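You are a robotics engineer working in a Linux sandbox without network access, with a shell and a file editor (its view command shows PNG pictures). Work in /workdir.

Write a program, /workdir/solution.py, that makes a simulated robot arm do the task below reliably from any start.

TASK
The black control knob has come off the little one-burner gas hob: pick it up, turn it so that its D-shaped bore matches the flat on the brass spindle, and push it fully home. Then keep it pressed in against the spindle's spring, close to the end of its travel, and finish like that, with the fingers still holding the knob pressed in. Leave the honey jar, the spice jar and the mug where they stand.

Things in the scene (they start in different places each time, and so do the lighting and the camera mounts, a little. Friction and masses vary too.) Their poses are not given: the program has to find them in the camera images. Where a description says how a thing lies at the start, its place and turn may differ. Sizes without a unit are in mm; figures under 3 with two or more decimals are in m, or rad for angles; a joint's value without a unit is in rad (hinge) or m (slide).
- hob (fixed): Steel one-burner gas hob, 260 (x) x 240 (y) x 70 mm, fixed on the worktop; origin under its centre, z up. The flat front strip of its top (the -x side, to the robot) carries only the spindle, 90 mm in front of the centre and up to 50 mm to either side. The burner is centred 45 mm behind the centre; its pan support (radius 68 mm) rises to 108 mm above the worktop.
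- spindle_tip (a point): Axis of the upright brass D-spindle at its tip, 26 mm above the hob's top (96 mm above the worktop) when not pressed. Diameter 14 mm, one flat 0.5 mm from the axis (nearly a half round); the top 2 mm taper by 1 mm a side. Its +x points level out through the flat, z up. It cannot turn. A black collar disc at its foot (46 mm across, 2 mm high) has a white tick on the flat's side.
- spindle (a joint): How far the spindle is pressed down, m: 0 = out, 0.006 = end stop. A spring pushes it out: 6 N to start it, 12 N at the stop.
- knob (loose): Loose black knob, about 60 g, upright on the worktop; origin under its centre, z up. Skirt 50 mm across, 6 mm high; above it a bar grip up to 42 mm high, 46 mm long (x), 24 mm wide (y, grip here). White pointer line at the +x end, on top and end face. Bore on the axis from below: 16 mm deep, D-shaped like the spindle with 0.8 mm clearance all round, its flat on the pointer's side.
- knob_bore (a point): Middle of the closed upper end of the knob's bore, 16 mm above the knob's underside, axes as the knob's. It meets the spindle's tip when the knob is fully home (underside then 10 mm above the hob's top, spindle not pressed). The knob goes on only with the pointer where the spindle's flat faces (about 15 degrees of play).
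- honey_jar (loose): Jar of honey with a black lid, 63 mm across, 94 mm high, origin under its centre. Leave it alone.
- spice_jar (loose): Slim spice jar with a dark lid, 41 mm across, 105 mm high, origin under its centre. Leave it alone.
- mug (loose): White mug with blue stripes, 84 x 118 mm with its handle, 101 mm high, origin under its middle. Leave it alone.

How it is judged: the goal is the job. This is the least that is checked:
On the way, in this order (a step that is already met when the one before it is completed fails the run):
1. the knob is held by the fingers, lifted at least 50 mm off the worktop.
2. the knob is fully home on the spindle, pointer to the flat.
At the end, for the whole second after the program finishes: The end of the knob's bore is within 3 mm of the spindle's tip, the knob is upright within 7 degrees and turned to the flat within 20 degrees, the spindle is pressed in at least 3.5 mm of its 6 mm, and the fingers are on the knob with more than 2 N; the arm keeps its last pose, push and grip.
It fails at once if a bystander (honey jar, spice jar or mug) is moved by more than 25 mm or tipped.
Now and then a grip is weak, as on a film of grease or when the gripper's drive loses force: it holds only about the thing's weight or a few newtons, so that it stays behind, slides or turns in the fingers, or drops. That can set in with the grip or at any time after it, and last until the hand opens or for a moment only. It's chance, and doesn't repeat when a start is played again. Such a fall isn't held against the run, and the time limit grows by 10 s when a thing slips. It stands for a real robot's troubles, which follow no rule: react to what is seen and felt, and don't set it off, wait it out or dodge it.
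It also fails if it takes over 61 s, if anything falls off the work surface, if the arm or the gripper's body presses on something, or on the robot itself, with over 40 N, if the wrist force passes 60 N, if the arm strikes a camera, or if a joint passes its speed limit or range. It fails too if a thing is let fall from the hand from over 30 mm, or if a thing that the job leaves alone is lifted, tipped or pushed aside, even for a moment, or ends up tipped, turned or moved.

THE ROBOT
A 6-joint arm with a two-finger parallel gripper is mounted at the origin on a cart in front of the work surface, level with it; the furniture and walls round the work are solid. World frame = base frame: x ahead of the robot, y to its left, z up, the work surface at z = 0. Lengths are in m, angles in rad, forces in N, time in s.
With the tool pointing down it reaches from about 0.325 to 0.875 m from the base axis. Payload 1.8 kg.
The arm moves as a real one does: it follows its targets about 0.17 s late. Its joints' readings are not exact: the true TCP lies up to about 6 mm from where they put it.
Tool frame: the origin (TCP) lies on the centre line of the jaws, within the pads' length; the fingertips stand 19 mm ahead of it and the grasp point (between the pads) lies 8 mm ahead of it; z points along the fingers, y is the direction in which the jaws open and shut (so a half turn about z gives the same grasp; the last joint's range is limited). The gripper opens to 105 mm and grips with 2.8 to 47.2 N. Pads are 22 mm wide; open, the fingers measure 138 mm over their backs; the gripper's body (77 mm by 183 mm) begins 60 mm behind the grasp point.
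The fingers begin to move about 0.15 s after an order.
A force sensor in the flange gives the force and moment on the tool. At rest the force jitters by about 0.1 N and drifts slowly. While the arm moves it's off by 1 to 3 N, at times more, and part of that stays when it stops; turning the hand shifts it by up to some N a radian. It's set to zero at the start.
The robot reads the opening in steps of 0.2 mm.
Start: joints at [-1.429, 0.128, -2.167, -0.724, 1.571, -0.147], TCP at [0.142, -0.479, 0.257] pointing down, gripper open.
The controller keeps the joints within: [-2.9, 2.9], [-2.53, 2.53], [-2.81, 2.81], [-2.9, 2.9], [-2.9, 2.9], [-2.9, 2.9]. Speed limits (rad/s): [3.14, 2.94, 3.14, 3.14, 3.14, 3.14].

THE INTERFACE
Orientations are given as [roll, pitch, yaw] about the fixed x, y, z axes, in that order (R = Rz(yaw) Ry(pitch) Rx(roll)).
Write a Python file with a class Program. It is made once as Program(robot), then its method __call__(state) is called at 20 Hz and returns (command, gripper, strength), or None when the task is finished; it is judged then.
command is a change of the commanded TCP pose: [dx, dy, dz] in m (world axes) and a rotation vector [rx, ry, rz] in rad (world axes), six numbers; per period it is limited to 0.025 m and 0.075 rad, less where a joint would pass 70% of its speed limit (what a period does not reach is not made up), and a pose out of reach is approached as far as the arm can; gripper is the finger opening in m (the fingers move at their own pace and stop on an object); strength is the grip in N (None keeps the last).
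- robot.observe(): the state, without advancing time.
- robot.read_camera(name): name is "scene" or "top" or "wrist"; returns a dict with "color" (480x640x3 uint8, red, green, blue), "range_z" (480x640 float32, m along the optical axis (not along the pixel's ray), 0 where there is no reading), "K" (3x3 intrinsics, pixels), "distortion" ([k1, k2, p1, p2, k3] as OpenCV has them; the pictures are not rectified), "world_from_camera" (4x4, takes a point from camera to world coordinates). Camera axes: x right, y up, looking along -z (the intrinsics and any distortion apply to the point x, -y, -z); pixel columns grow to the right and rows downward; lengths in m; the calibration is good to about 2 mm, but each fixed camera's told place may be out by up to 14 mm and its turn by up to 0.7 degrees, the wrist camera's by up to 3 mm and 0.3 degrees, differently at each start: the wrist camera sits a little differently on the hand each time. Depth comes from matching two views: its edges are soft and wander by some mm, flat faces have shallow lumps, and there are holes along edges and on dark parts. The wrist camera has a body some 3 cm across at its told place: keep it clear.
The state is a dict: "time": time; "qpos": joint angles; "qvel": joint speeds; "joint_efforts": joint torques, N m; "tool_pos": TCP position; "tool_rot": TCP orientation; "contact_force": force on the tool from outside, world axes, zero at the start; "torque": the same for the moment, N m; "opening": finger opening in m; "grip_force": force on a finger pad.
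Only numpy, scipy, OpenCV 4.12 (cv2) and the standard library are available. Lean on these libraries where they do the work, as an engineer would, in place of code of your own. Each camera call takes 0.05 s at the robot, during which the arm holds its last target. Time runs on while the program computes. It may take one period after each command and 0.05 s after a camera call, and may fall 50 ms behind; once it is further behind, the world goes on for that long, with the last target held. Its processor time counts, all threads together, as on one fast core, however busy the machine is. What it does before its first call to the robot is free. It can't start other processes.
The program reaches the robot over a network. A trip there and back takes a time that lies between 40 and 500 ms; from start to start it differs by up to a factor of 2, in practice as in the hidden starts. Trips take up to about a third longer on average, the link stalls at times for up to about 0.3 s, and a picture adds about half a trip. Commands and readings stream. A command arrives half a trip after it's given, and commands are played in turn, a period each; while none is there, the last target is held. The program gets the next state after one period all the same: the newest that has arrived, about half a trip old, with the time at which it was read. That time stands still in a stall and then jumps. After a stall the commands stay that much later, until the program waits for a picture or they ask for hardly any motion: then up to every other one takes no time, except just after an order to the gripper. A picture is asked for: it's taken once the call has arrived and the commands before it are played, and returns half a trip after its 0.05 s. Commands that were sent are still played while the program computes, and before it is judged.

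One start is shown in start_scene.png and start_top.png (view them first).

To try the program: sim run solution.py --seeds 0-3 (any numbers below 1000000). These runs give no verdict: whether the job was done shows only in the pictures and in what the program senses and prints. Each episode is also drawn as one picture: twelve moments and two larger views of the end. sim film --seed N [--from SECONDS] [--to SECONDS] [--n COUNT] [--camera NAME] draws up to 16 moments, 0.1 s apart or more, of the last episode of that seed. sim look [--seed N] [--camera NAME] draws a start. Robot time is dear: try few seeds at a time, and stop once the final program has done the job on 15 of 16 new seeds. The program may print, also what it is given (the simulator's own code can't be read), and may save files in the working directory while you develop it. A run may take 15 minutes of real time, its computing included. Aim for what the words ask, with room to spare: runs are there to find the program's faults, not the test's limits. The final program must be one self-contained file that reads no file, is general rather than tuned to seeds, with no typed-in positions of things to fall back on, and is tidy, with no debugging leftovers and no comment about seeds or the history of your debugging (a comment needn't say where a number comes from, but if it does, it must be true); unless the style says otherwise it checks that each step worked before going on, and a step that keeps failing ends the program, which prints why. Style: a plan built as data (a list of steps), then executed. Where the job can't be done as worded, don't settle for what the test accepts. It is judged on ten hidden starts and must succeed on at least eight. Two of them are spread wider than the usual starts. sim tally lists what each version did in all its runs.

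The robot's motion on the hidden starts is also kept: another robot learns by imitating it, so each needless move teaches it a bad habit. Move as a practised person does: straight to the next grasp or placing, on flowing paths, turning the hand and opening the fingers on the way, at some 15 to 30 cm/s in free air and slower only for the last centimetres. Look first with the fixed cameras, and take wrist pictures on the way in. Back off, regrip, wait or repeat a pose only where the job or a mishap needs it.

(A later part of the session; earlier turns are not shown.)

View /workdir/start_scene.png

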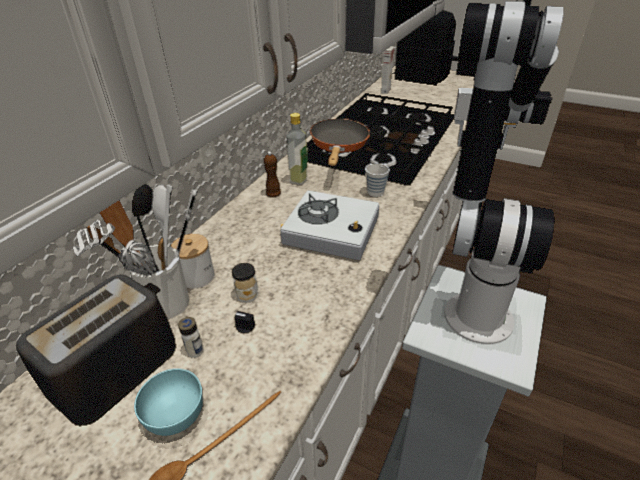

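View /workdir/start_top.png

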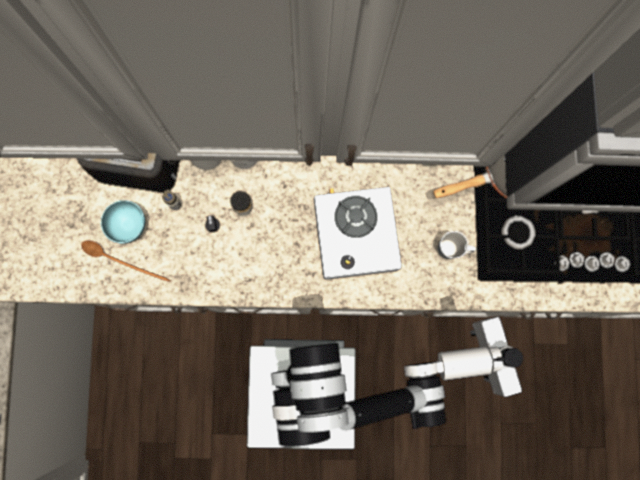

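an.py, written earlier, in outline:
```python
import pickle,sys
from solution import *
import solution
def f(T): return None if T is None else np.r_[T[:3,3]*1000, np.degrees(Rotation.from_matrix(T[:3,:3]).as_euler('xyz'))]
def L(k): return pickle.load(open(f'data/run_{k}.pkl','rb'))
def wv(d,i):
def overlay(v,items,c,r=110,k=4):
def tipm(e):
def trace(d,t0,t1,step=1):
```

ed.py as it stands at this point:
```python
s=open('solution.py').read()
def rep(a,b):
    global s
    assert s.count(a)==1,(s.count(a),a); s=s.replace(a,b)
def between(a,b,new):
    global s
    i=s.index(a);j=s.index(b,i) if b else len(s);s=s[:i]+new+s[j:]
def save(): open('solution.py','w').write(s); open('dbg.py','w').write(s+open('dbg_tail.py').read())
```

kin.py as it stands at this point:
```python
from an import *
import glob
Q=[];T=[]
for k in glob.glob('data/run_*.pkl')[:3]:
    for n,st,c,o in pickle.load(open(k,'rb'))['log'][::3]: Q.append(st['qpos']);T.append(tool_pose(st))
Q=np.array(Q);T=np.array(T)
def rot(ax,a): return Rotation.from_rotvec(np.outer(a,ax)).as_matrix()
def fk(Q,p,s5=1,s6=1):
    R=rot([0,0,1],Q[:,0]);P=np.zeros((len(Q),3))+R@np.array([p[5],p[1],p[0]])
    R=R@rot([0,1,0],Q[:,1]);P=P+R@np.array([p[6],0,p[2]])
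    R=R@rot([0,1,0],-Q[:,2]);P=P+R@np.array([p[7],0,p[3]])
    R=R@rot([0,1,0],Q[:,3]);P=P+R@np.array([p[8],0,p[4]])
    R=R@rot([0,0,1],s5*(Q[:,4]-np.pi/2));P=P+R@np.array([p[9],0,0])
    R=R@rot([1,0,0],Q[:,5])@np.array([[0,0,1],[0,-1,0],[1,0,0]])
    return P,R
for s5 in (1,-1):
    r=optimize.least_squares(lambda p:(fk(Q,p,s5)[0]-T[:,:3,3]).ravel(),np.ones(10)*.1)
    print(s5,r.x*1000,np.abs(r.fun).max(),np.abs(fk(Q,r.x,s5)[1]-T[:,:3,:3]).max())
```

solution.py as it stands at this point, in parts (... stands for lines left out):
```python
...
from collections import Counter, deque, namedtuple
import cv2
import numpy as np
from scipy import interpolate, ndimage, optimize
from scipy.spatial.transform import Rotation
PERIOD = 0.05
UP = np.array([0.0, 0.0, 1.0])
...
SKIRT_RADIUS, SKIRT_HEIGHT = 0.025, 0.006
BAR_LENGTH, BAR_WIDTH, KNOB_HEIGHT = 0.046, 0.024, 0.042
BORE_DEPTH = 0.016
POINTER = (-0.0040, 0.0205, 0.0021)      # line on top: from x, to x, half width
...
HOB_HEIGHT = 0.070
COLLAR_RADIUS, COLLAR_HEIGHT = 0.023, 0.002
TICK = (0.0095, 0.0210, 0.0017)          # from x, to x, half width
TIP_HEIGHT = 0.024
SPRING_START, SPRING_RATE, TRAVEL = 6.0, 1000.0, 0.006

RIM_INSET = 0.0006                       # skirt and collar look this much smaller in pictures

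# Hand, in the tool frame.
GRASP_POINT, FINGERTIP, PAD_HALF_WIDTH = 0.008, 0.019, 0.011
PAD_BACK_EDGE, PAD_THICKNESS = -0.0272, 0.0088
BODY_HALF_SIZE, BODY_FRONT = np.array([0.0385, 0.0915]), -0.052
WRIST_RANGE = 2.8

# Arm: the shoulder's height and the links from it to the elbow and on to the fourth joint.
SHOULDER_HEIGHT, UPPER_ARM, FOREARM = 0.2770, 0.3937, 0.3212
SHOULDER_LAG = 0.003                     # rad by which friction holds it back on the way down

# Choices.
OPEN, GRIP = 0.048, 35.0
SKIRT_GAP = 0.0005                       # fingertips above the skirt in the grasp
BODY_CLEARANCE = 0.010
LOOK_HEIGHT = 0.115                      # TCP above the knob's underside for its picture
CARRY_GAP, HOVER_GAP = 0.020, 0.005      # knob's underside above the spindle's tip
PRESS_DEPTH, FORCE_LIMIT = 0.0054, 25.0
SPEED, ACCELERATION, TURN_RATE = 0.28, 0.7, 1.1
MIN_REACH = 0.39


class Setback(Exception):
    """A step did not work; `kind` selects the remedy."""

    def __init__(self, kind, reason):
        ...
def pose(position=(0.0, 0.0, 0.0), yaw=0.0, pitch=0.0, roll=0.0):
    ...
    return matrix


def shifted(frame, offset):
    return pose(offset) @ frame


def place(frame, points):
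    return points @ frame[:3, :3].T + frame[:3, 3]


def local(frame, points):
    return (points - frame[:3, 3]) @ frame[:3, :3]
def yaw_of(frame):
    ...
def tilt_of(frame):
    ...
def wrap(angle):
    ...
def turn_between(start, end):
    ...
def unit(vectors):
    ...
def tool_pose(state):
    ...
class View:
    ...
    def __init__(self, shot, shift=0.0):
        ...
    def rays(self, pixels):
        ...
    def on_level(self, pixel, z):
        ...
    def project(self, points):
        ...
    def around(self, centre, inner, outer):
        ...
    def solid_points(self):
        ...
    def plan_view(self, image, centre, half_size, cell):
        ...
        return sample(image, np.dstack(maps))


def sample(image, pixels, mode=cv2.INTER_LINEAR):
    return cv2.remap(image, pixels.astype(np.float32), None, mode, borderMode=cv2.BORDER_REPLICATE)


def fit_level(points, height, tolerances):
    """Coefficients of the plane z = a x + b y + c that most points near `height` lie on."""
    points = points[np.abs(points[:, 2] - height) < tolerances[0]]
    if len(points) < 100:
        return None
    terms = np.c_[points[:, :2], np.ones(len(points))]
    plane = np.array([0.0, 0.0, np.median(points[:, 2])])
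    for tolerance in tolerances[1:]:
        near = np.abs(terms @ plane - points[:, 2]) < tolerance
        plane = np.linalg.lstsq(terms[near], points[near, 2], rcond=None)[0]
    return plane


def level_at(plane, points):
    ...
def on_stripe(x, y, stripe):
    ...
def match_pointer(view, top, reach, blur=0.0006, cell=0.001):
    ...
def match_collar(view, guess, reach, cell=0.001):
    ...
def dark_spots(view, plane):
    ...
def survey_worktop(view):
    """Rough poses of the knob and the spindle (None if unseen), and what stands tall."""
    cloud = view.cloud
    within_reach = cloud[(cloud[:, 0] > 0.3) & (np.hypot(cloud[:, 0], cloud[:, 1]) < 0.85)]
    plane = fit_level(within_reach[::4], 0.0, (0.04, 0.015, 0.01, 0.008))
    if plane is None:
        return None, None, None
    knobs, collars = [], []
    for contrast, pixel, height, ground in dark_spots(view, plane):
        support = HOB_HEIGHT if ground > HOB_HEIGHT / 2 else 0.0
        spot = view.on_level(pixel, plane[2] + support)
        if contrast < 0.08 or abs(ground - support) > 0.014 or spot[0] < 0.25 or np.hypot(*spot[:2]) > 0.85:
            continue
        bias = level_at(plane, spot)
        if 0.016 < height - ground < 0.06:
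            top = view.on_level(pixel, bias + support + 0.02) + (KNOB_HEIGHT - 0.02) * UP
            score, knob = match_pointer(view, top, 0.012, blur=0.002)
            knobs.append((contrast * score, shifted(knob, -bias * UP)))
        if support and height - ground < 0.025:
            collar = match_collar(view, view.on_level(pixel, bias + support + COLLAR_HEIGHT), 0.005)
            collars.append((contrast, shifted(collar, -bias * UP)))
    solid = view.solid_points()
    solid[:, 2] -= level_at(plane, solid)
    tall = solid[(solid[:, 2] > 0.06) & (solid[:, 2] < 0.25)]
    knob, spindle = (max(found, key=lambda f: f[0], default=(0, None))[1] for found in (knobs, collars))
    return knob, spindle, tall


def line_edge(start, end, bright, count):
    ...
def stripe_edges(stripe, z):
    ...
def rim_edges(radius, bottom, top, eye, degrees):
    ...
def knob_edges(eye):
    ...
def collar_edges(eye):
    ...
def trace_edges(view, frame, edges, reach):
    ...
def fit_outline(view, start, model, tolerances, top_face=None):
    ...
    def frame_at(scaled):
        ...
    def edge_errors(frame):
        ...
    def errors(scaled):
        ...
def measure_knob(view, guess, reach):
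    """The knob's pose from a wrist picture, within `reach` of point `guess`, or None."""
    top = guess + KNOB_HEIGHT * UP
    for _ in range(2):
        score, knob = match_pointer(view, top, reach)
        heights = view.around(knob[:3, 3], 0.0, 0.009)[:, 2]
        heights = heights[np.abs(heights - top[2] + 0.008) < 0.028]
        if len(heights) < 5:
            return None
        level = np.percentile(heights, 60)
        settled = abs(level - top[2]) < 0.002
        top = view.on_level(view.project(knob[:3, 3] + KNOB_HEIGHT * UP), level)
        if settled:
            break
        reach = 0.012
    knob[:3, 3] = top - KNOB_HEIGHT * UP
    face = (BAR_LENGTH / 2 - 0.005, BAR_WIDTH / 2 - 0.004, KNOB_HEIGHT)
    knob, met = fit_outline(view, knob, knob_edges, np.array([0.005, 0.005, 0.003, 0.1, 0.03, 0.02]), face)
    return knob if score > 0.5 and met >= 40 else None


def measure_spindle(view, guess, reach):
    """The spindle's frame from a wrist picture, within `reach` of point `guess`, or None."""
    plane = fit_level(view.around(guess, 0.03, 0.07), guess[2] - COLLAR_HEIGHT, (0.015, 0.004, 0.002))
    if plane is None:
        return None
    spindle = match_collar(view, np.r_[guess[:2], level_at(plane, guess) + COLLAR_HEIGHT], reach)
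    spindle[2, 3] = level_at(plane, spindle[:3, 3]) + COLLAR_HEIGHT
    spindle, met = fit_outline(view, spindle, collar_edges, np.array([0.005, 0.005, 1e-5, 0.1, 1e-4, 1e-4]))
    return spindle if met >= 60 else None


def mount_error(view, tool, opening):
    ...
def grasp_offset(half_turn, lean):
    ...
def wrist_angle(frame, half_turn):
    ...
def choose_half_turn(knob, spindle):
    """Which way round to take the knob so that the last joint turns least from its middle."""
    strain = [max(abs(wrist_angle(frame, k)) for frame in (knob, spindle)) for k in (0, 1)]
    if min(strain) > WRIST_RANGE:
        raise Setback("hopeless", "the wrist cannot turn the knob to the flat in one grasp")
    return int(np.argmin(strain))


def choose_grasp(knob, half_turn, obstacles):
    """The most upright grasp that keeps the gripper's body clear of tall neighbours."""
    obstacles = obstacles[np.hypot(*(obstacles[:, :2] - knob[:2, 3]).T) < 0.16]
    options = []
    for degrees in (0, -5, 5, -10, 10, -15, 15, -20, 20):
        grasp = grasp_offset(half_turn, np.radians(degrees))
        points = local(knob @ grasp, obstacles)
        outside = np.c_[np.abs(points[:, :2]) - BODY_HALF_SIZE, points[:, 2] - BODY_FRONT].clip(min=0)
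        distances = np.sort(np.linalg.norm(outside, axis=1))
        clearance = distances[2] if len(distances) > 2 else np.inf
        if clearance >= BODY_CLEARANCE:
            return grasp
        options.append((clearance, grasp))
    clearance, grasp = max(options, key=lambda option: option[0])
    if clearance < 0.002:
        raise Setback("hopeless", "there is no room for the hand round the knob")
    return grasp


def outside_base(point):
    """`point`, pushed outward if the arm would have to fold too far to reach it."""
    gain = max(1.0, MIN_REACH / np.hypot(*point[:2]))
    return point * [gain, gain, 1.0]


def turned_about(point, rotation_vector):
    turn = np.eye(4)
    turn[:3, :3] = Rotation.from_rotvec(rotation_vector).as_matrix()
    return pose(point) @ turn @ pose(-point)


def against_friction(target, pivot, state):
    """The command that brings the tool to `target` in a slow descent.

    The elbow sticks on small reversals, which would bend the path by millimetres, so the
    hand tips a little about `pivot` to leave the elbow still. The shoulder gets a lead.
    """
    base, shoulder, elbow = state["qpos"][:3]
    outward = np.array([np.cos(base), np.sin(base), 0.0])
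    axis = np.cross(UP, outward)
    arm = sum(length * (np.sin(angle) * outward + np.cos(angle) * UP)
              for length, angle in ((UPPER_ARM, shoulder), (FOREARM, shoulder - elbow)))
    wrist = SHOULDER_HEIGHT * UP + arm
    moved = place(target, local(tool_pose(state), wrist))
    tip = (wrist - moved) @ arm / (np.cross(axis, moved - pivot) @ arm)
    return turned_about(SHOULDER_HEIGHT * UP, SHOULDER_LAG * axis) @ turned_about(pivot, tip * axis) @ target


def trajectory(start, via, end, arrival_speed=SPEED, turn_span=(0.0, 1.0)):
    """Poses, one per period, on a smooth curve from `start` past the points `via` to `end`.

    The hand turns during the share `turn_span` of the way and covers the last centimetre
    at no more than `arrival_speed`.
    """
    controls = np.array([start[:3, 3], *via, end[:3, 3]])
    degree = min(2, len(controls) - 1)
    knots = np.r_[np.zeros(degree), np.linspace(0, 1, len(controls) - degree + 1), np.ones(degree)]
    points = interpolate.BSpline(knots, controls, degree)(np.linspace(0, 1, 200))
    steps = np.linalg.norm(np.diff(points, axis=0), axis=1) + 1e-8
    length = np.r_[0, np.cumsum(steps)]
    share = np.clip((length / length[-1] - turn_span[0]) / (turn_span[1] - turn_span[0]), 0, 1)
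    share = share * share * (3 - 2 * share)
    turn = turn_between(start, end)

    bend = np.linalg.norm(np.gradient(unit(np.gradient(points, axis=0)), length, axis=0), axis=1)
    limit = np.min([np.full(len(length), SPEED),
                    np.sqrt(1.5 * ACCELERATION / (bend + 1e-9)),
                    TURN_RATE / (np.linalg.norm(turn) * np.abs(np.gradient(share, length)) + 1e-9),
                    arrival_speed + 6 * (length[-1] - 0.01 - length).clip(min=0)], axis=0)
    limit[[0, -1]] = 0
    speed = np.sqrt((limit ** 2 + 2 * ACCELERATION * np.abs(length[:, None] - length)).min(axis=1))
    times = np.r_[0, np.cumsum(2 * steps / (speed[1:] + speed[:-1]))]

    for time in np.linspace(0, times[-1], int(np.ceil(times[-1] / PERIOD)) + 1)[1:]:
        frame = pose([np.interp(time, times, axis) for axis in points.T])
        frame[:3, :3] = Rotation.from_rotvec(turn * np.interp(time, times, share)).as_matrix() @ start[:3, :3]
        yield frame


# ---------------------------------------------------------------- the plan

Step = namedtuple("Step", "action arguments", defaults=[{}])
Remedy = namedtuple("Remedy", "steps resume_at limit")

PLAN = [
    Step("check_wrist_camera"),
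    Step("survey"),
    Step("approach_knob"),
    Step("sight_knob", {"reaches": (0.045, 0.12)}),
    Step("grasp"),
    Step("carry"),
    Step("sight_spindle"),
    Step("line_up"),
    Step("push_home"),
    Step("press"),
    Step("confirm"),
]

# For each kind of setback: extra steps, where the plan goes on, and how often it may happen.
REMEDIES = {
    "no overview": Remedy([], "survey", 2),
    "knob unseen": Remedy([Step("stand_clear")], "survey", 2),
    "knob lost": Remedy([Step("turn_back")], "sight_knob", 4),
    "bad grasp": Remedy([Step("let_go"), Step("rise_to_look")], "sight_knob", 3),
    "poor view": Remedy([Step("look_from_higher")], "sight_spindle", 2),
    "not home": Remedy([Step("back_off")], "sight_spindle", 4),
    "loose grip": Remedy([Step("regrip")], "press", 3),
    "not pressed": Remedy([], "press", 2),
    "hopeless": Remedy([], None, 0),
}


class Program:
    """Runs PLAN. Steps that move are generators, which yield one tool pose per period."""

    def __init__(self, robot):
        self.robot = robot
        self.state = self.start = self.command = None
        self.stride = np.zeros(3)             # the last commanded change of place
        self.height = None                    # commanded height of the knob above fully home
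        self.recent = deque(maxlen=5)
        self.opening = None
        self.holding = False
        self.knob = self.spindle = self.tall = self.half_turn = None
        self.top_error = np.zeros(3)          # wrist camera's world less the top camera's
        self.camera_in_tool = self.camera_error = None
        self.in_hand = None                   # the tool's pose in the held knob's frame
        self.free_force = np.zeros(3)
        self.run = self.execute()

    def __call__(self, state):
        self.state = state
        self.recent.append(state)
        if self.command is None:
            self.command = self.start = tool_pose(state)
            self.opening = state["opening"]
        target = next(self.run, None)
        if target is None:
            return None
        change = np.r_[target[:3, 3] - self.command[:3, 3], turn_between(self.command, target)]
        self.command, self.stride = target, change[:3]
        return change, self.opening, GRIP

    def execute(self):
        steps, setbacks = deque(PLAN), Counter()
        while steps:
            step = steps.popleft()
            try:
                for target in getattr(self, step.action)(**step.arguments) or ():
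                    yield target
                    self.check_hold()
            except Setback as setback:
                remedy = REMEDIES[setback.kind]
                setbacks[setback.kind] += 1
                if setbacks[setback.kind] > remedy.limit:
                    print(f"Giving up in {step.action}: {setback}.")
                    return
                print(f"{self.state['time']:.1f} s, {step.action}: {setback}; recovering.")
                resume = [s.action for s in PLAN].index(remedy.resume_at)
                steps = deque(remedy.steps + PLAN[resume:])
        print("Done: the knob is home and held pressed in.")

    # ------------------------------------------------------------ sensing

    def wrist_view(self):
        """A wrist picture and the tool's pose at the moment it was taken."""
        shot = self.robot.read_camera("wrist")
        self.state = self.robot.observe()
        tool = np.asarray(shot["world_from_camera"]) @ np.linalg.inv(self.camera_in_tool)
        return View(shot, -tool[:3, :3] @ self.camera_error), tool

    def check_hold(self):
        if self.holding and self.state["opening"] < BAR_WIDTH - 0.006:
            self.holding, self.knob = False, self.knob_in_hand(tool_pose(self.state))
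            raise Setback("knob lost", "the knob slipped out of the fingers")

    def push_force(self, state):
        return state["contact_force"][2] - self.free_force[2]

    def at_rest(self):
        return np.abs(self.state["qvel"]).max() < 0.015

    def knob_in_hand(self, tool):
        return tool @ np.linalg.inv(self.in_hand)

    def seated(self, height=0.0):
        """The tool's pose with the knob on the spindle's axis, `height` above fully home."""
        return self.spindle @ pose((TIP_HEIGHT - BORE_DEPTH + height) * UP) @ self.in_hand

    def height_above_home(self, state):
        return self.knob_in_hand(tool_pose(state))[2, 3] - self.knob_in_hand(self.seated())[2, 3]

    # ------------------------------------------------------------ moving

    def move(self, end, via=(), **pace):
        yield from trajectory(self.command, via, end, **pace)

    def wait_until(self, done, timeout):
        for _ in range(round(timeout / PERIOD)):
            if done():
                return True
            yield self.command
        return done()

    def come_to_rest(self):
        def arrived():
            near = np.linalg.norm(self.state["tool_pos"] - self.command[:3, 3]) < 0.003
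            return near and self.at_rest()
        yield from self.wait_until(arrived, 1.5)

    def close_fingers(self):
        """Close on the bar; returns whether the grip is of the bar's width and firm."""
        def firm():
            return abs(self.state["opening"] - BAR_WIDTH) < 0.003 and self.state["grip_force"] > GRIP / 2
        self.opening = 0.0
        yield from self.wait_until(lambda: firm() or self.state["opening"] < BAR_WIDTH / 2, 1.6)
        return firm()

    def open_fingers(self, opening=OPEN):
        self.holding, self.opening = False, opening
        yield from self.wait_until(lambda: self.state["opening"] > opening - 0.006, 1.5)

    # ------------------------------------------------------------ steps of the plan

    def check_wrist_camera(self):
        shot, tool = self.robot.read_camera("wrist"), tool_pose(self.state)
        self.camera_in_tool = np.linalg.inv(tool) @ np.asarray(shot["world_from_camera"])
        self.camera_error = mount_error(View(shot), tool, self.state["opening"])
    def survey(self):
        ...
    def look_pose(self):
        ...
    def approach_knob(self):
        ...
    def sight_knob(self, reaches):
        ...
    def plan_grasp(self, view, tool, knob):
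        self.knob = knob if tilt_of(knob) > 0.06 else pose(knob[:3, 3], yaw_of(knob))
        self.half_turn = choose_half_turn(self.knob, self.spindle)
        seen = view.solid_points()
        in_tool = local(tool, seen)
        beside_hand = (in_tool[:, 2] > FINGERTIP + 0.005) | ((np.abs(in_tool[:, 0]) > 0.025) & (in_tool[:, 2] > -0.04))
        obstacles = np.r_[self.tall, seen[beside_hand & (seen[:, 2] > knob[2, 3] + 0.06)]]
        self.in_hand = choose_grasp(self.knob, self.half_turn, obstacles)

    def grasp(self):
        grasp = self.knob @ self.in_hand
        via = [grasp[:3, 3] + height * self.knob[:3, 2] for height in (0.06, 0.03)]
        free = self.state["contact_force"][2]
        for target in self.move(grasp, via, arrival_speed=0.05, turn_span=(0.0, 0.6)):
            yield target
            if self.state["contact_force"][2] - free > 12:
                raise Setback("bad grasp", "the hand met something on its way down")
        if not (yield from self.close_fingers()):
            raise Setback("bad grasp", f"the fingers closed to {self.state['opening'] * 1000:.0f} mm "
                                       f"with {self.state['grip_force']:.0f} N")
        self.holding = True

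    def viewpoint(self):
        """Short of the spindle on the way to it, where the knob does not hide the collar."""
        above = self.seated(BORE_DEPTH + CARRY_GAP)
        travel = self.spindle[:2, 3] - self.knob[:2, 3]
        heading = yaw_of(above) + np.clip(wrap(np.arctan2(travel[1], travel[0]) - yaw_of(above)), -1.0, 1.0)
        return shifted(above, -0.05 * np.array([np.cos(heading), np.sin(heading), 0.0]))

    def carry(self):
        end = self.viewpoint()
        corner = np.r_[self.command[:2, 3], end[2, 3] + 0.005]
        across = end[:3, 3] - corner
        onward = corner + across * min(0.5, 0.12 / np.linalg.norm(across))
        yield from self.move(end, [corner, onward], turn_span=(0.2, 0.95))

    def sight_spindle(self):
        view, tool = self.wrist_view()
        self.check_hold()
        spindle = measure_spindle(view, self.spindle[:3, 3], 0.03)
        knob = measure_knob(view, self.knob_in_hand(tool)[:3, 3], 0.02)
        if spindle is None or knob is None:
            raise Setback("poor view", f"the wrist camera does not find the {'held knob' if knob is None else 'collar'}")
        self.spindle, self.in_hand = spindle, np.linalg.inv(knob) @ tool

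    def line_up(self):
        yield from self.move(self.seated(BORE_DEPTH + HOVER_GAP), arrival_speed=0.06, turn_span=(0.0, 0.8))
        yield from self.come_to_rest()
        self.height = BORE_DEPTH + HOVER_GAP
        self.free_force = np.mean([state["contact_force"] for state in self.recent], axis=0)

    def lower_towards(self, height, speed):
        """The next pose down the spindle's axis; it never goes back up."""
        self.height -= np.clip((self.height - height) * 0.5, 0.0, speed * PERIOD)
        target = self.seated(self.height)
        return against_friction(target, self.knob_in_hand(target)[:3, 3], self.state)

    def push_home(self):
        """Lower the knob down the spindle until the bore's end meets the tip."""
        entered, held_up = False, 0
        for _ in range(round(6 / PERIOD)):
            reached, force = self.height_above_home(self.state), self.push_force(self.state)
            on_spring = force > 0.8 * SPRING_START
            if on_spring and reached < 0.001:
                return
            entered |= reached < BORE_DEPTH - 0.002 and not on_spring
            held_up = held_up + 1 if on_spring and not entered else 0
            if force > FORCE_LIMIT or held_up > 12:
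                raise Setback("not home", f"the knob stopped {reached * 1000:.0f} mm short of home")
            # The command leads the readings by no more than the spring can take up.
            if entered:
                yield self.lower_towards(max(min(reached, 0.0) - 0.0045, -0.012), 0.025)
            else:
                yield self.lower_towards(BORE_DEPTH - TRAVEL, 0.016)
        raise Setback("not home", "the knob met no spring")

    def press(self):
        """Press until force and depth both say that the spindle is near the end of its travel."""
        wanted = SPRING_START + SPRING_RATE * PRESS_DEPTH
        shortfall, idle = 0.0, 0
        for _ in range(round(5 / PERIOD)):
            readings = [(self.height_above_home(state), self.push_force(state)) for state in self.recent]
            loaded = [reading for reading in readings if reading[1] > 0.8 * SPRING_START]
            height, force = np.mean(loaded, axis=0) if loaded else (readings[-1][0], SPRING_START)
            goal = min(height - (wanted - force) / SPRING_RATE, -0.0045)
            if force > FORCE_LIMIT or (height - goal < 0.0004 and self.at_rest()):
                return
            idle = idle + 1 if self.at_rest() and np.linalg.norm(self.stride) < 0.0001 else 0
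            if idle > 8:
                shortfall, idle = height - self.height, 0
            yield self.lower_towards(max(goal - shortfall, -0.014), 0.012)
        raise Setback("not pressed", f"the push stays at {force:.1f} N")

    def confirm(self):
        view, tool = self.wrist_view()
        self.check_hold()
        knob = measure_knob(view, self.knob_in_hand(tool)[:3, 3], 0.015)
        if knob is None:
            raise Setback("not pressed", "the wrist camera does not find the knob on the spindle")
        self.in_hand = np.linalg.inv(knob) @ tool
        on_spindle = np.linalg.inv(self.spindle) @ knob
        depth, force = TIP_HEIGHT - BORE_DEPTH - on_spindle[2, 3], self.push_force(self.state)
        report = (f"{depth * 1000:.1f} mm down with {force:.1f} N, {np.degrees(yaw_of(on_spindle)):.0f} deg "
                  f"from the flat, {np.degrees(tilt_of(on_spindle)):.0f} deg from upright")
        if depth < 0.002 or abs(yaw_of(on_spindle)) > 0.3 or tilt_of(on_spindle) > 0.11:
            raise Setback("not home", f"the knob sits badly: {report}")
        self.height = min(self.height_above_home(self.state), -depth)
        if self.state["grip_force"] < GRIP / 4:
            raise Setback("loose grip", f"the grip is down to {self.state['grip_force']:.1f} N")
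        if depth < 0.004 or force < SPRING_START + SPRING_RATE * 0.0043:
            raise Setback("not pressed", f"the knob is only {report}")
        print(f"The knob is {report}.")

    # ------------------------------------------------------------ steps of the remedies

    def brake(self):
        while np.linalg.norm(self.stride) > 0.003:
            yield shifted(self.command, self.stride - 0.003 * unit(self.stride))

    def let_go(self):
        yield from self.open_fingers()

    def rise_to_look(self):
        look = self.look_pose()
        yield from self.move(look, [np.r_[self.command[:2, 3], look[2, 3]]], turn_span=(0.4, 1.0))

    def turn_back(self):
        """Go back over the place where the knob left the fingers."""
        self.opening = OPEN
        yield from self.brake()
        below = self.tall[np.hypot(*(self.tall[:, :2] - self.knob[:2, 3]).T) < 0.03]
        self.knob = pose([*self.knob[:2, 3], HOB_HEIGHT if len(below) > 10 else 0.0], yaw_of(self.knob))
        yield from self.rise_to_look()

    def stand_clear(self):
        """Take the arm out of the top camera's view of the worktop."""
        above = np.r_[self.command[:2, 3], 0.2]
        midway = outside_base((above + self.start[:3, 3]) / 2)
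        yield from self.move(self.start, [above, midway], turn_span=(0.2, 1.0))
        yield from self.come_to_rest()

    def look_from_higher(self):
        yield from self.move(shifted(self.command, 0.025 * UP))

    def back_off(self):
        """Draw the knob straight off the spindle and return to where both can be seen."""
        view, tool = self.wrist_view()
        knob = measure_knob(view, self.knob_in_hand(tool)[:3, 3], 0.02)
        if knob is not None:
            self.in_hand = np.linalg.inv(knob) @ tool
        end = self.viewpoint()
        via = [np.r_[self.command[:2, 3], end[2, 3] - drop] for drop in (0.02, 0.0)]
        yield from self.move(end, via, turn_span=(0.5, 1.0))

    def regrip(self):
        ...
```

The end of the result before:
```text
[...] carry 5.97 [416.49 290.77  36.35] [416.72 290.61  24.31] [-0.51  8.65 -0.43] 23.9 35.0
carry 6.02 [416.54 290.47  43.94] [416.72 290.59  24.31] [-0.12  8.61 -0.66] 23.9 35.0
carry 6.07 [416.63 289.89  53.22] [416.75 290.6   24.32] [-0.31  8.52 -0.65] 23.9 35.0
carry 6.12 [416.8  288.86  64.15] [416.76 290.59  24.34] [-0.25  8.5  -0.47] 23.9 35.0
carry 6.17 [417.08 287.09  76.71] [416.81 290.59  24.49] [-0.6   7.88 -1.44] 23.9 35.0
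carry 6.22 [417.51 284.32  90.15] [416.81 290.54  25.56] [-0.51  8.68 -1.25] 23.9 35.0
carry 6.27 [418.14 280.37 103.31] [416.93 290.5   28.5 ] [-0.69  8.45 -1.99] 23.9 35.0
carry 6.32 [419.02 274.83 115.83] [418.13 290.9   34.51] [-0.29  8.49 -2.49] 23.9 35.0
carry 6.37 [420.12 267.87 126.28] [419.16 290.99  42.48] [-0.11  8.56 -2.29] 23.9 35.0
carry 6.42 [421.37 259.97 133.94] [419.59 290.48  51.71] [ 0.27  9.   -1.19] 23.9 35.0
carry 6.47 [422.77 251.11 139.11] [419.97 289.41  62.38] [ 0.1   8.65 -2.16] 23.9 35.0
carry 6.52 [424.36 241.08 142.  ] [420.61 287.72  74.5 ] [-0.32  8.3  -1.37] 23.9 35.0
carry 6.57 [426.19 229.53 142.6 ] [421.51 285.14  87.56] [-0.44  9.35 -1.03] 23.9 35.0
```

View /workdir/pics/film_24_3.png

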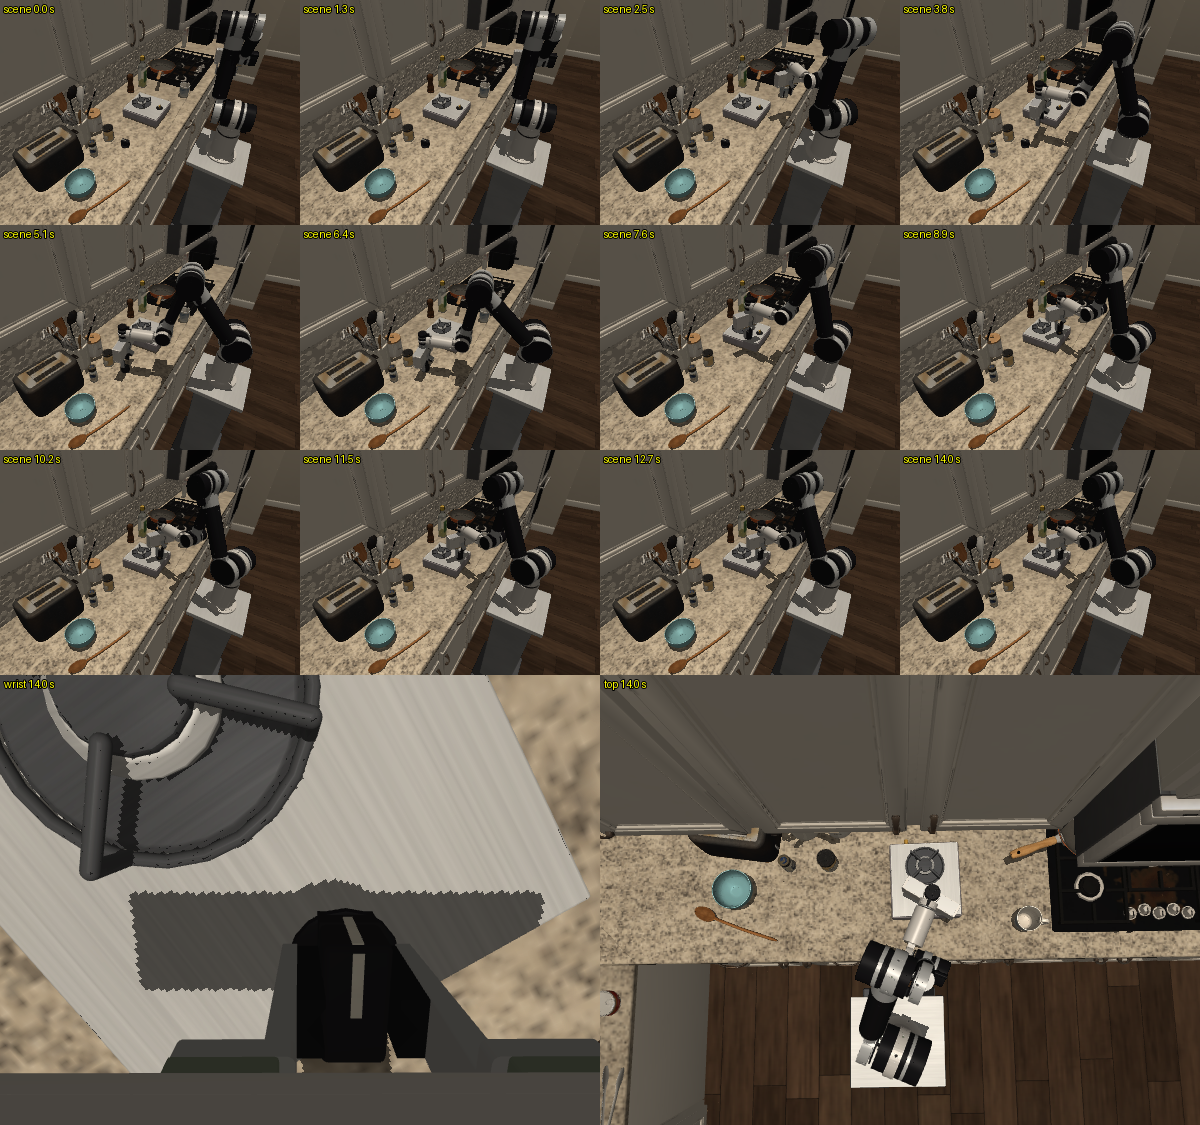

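```bash
cd /workdir; python3 -c "
from an import *
d=L(108953223)
for n,st,c,o in d['log']:
    if n in('carry','line_up','push_home','press') and st['grip_force']<34.5: print(n,round(st['time'],2),st['tool_pos']*1000,st['contact_force'],round(st['opening']*1000,1),round(st['grip_force'],1))
"; sim tally
```

```text
carry 7.42 [447.35 118.56 141.26] [ 1.79  5.23 -1.1 ] 23.9 11.1
carry 7.47 [449.5  105.44 141.05] [2.8  4.4  0.85] 23.9 5.7
version 1, cap.py: 8 runs, on seeds 0-7; peak wrist force 0 N, highest fall 0 mm, largest shift of a thing to be left alone 0 mm
version 2, ex.py: 2 runs, on seeds 0-1; peak wrist force 1 N, highest fall 0 mm, largest shift of a thing to be left alone 0 mm
version 3, dbg.py: 3 runs, on seeds 0-2; peak wrist force 8 N, highest fall 0 mm, largest shift of a thing to be left alone 0 mm
version 4, dbg.py: 3 runs, on seeds 0-2; peak wrist force 12 N, highest fall 0 mm, largest shift of a thing to be left alone 0 mm
version 5, dbg.py: 8 runs, on seeds 0-7; peak wrist force 15 N, highest fall 0 mm, largest shift of a thing to be left alone 0 mm
The program as it stands hasn't run.
```

```bash
cd /workdir; python3 - <<'E'
from ed import *
rep("OPEN, GRIP = 0.048, 35.0","OPEN, NARROW, GRIP = 0.048, 0.031, 35.0")
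rep("BODY_CLEARANCE = 0.010\nLOOK_HEIGHT = 0.115","CLEARANCE = 0.007                        # between the hand and the knob's neighbours\nLOOK_HEIGHT = 0.135")
rep("PAD_BACK_EDGE, PAD_THICKNESS = -0.0272, 0.0088","PAD_BACK_EDGE, PAD_THICKNESS, FINGER_THICKNESS = -0.0272, 0.0088, 0.0165")
rep("(solid[:, 2] > 0.06) & (solid[:, 2] < 0.25)","(solid[:, 2] > HOB_HEIGHT + 0.015) & (solid[:, 2] < 0.25)")
between("def choose_grasp(","def outside_base(",'''def hand_clearance(tool, opening, obstacles):
    """Distance of the gripper's body and of its fingers from all but a few stray points."""
    points = local(tool, obstacles)
    boxes = ((BODY_HALF_SIZE, BODY_FRONT), ([PAD_HALF_WIDTH, opening / 2 + FINGER_THICKNESS], FINGERTIP))
    gaps = [np.linalg.norm(np.c_[np.abs(points[:, :2]) - half_size, points[:, 2] - front].clip(min=0), axis=1)
            for half_size, front in boxes]
    gaps = np.minimum(*gaps)
    return np.partition(gaps, 3)[3] if len(gaps) > 3 else np.inf


def choose_grasp(knob, half_turn, obstacles):
    """The plainest (grasp, opening) that keeps the hand clear of the knob's neighbours."""
    distance = np.hypot(*(obstacles[:, :2] - knob[:2, 3]).T)
    obstacles = obstacles[(distance > SKIRT_RADIUS + 0.005) & (distance < 0.14)]
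    options = []
    for degrees in (0, -5, 5, -10, 10, -15, 15, -20, 20):
        grasp = grasp_offset(half_turn, np.radians(degrees))
        for opening in (OPEN, NARROW):
            clearance = hand_clearance(knob @ grasp, opening, obstacles)
            if clearance >= CLEARANCE:
                return grasp, opening
            options.append((clearance, grasp, opening))
    clearance, grasp, opening = max(options, key=lambda option: option[0])
    if clearance < 0.001:
        raise Setback("hopeless", "there is no room for the hand round the knob")
    return grasp, opening


''')
rep('''seen[:, 2] > knob[2, 3] + 0.06)]]
        self.in_hand = choose''','''seen[:, 2] > knob[2, 3] + 0.012)]]
        self.in_hand, self.opening = choose''')
rep('''beside_hand = (in_tool[:, 2] > FINGERTIP + 0.005) | ((np.abs(in_tool[:, 0]) > 0.025) & (in_tool[:, 2] > -0.04))''',
 '''beside_hand = in_tool[:, 2] > FINGERTIP + 0.008''')
# tilt-tolerant knob fit
between("    face = (BAR_LENGTH / 2 - 0.005","def measure_spindle(",'''
    face = (BAR_LENGTH / 2 - 0.005, BAR_WIDTH / 2 - 0.004, KNOB_HEIGHT)
    points = local(knob, view.around(top, 0.0, 0.03)) - KNOB_HEIGHT * UP
    plane = fit_level(points[(np.abs(points[:, :2]) < face[:2]).all(axis=1)], 0.0, (0.012, 0.008, 0.003, 0.002), 30)
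    if plane is not None and np.hypot(*plane[:2]) > 0.06:
        knob = turned_about(top, knob[:3, :3] @ np.arctan([plane[1], -plane[0], 0.0])) @ knob
    knob, met = fit_outline(view, knob, knob_edges, np.array([0.005, 0.005, 0.003, 0.1, 0.04, 0.03]), face)
    return knob if score > 0.5 and met >= 40 else None


''')
rep("def fit_level(points, height, tolerances):","def fit_level(points, height, tolerances, least=100):")
rep("    if len(points) < 100:","    if len(points) < least:")
between("def turned_about(","def against_friction(","")
rep("def place(frame",'''def turned_about(point, rotation_vector):
    turn = np.eye(4)
    turn[:3, :3] = Rotation.from_rotvec(rotation_vector).as_matrix()
    return pose(point) @ turn @ pose(-point)


def place(frame''')
between("    def grasp(self)","    def viewpoint(",'''    def reach_down(self):
        grasp = self.knob @ self.in_hand
        via = [grasp[:3, 3] + height * self.knob[:3, 2] for height in (0.085, 0.04)]
        free = self.state["contact_force"][2]
        for target in self.move(grasp, via, arrival_speed=0.05, turn_span=(0.0, 0.6)):
            yield target
            if self.state["contact_force"][2] - free > 12:
                raise Setback("missed", "the hand met something on its way down")

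    def grip(self):
        def on_bar():
            return abs(self.state["opening"] - BAR_WIDTH) < 0.003

        def firm():
            return on_bar() and self.state["grip_force"] > GRIP / 2

        self.opening = 0.0
        yield from self.wait_until(lambda: firm() or self.state["opening"] < BAR_WIDTH / 2, 1.4)
        if not on_bar():
            raise Setback("missed", f"the fingers closed to {self.state['opening'] * 1000:.0f} mm")
        self.holding = True
        if not firm():
            raise Setback("weak grip", f"the fingers press with only {self.state['grip_force']:.1f} N")

''')
between("    def close_fingers(","    # ------------------------------------------------------------ steps of the plan","")
rep("        yield from self.move(end, [corner, onward], turn_span=(0.2, 0.95))","        yield from self.move(end, [self.command[:3, 3] + 0.01 * UP, corner, onward], turn_span=(0.2, 0.95))")
between("    def sight_spindle(","    def lower_towards(",'''    def sight_spindle(self):
        view, tool = self.wrist_view()
        self.check_hold()
        spindle = measure_spindle(view, self.spindle[:3, 3], 0.03)
        if spindle is None:
            raise Setback("poor view", "the wrist camera does not find the collar")
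        self.spindle = spindle
        if not self.measure_hold(view, tool):
            raise Setback("poor view", "the wrist camera does not find the held knob")

    def line_up(self):
        """Bring the bore over the tip, with more room if the knob has been sliding."""
        slid = self.in_hand[2, 3] - grasp_offset(self.half_turn, 0.0)[2, 3]
        self.height = BORE_DEPTH + (CARRY_GAP - 0.005 if slid > 0.005 else HOVER_GAP)
        end = self.seated(self.height)
        via = [np.r_[self.command[:2, 3], end[2, 3]]] if end[2, 3] > self.command[2, 3] + 0.005 else []
        yield from self.move(end, via, arrival_speed=0.06, turn_span=(0.0, 0.8))
        yield from self.come_to_rest()
        self.free_force = np.mean([state["contact_force"] for state in self.recent], axis=0)

''')
rep('''    def knob_in_hand(''','''    def measure_hold(self, view, tool):
        """Find how the knob sits in the fingers; returns whether it was seen."""
        knob = measure_knob(view, self.knob_in_hand(tool)[:3, 3], 0.02)
        if knob is not None:
            self.in_hand = np.linalg.inv(knob) @ tool
        return knob is not None

    def knob_in_hand(''')
between("    def push_home(",None,'''    def push_home(self):
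        """Lower the knob down the spindle until the bore's end meets the tip."""
        free_at, stalled = self.height, 0
        for _ in range(round(8 / PERIOD)):
            reached = self.height_above_home(self.state)
            if self.push_force(self.state) < ON_SPRING:
                free_at, stalled = reached, 0
            elif free_at < 0.003:
                return
            elif self.at_rest():
                stalled += 1
            if stalled > 3:
                # Either the knob rests on the tip, or it had slid in the fingers and is home.
                self.measure_hold(*self.wrist_view())
                self.height = self.height_above_home(self.state)
                if self.height < 0.001:
                    return
                raise Setback("not home", "the knob rests on the spindle without going on")
            # Readings come late, so the command leads them only by what the spring takes up.
            lead = TRAVEL + 0.001 if free_at > 0.002 else PRESS_DEPTH
            yield self.lower_towards(max(free_at - lead, min(free_at, 0.0) - PRESS_DEPTH, LOWEST), 0.018)
        raise Setback("not home", "the knob met no spring")

    def press(self):
        """Press until force and depth both say that the spindle is near the end of its travel."""
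        wanted = SPRING_START + SPRING_RATE * PRESS_DEPTH
        sag, idle = 0.0, 0
        for _ in range(round(5 / PERIOD)):
            readings = [(self.height_above_home(state), self.push_force(state)) for state in self.recent]
            loaded = [reading for reading in readings if reading[1] > ON_SPRING]
            height, force = np.mean(loaded, axis=0) if loaded else (readings[-1][0], ON_SPRING)
            goal = min(height - (wanted - force) / SPRING_RATE, -0.0045)
            idle = idle + 1 if self.at_rest() and np.linalg.norm(self.stride) < 0.0001 else 0
            if force > FORCE_LIMIT or (height - goal < 0.0007 and idle > 1):
                return
            if idle > 10:
                sag, idle = height - self.height, 0
            yield self.lower_towards(max(goal - sag, LOWEST), 0.015)
        raise Setback("not pressed", f"the push stays at {force:.1f} N")

    def confirm(self):
        before = self.height_above_home(self.state)
        if not self.measure_hold(*self.wrist_view()):
            raise Setback("not pressed", "the wrist camera does not find the knob on the spindle")
        knob = np.linalg.inv(self.spindle) @ self.knob_in_hand(tool_pose(self.state))
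        depth, force = -self.height_above_home(self.state), self.push_force(self.state)
        self.height -= before + depth
        report = (f"{depth * 1000:.1f} mm down with {force:.1f} N, {abs(np.degrees(yaw_of(knob))):.0f} deg from the "
                  f"flat and {np.degrees(tilt_of(knob)):.0f} deg from upright")
        if abs(yaw_of(knob)) > 0.3 or tilt_of(knob) > 0.11 or (depth < 0.0035 and force > FORCE_LIMIT):
            raise Setback("not home", f"the knob sits badly, {report}")
        if self.state["grip_force"] < GRIP / 4:
            raise Setback("loose grip", f"the grip is down to {self.state['grip_force']:.1f} N")
        if depth < 0.004 or force < SPRING_START + SPRING_RATE * 0.0043:
            raise Setback("not pressed", f"the knob is only {report}")
        print(f"The knob is {report}.")

    # ------------------------------------------------------------ steps of the remedies

    def open_fingers(self, opening):
        self.holding, self.opening = False, opening
        yield from self.wait_until(lambda: self.state["opening"] > opening - 0.004, 1.2)

    def look_again(self):
        look = self.look_pose()
        lower, higher = sorted((self.command[:3, 3], look[:3, 3]), key=lambda point: point[2])
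        yield from self.move(look, [np.r_[lower[:2], higher[2]]], turn_span=(0.4, 1.0))

    def turn_back(self):
        """Stop, and go back over the place where the knob left the fingers."""
        self.opening = OPEN
        while np.linalg.norm(self.stride) > 0.003:
            yield shifted(self.command, self.stride - 0.003 * unit(self.stride))
        near_hob = np.linalg.norm(self.knob[:2, 3] - self.spindle[:2, 3]) < 0.13
        self.knob = pose([*self.knob[:2, 3], HOB_HEIGHT if near_hob else 0.0], yaw_of(self.knob))
        yield from self.look_again()

    def stand_clear(self):
        """Take the arm out of the top camera's view of the worktop."""
        above = np.r_[self.command[:2, 3], 0.2]
        midway = outside_base((above + self.start[:3, 3]) / 2)
        yield from self.move(self.start, [above, midway], turn_span=(0.2, 1.0))

    def look_from_higher(self):
        yield from self.move(shifted(self.command, 0.02 * UP))

    def back_off(self):
        """Draw the knob straight off the spindle and return to where both can be seen."""
        end = self.viewpoint()
        via = [np.r_[self.command[:2, 3], end[2, 3] - drop] for drop in (0.015, 0.0)]
        yield from self.move(end, via, turn_span=(0.5, 1.0))
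''')
rep('''    Step("grasp"),
''','''    Step("reach_down"),
    Step("grip"),
''')
rep('''    "bad grasp": Remedy([Step("let_go"), Step("rise_to_look")], "sight_knob", 3),
''','''    "missed": Remedy([Step("open_fingers", {"opening": OPEN}), Step("look_again")], "sight_knob", 3),
    "weak grip": Remedy([LOOSEN], "grip", 3),
''')
rep('Remedy([Step("regrip")], "press", 3)','Remedy([LOOSEN, Step("grip", {"if_weak": "loose grip"})], "press", 3)')
rep("def grip(self):",'def grip(self, if_weak="weak grip"):')
rep('raise Setback("weak grip", f','raise Setback(if_weak, f')
rep("# For each kind of setback",'LOOSEN = Step("open_fingers", {"opening": BAR_WIDTH + 0.012})\n\n# For each kind of setback')
rep("PRESS_DEPTH, FORCE_LIMIT = 0.0054, 25.0\n","""PRESS_DEPTH, FORCE_LIMIT = 0.0055, 20.0
ON_SPRING = 0.75 * SPRING_START          # a push above this means that the spindle gives
LOWEST = -0.045                          # below home, for a knob that slides up in the fingers
""")
save()
E
sed -i "s/=='grasp'/=='reach_down'/" an.py
cat > t6.py <<'E'
from an import *
import glob,time
ofo=solution.fit_outline
met=[]
def fo(*a):
    r=ofo(*a);met.append(r[1]);return r
solution.fit_outline=fo
omp=solution.match_pointer
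sc=[]
def mp(*a,**k):
    r=omp(*a,**k);sc.append(round(r[0],2));return r
solution.match_pointer=mp
for fn in sorted(glob.glob('data/run_*.pkl')):
    d=pickle.load(open(fn,'rb'));e=[x for x in d['ev'] if x[0]=='line_up'][0]
    i=[s[1] for s in d['shots']].index('sight_spindle');v,t=wv(d,i);K=t@np.linalg.inv(e[4])
    out=[]
    for p,dz in ((0,0),(.1,0),(-.25,0),(.25,0),(.4,0),(-.4,0),(0,.03),(0,-.02)):
        M=turned_about(t[:3,3],p*K[:3,1])@pose([0,0,-dz]);c=dict(d['shots'][i][2]);c['world_from_camera']=M@c['world_from_camera']
        sc.clear();met.clear();r=measure_knob(View(c,-t[:3,:3]@d['cerr']),K[:3,3],.02)
        out.append('None' if r is None else '%.1f/%d/%.2f'%(1e3*np.linalg.norm((r-M@K)[:3,3]),met[-1],sc[-1]))
    print(fn,out)
E
python3 t6.py
```

```text
data/run_102341238.pkl ['0.0/71/0.85', '0.2/70/0.84', '0.2/55/0.72', '0.4/71/0.81', '0.8/71/0.82', 'None', 'None', '0.0/71/0.84']
data/run_102646819.pkl ['0.0/68/0.94', '0.2/68/0.91', '1.4/47/0.83', '0.3/68/0.90', '0.5/68/0.91', '2.2/47/0.79', '0.0/68/0.92', '0.0/69/0.91']
data/run_108953223.pkl ['0.1/71/0.91', '0.1/70/0.89', '0.1/57/0.83', '0.3/71/0.89', '0.4/71/0.89', '0.2/58/0.79', '0.0/71/0.91', '0.0/73/0.90']
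data/run_112183856.pkl ['0.0/70/0.96', '0.1/70/0.96', '0.5/54/0.83', '0.2/71/0.96', '0.3/71/0.94', '1.3/42/0.82', 'None', '0.0/70/0.97']
data/run_117046017.pkl ['0.0/70/0.94', '0.1/70/0.95', '0.4/54/0.79', '0.3/69/0.95', '0.5/70/0.93', '0.5/55/0.79', 'None', '0.0/69/0.93']
data/run_96797213.pkl ['0.0/65/0.95', '0.3/65/0.93', '0.9/57/0.85', '0.7/64/0.93', '1.0/64/0.93', '1.4/53/0.80', '0.1/64/0.95', '0.0/64/0.94']
data/run_98274582.pkl ['0.1/71/0.94', '0.0/69/0.90', '0.3/67/0.85', '0.1/69/0.92', '0.1/71/0.92', '3.4/45/0.84', '0.1/71/0.95', '0.1/71/0.95']
data/run_99286773.pkl ['0.0/71/0.95', '0.3/69/0.92', 'None', '0.7/70/0.93', '1.2/70/0.95', '1.2/57/0.84', '0.0/66/0.95', '0.0/65/0.95']
```

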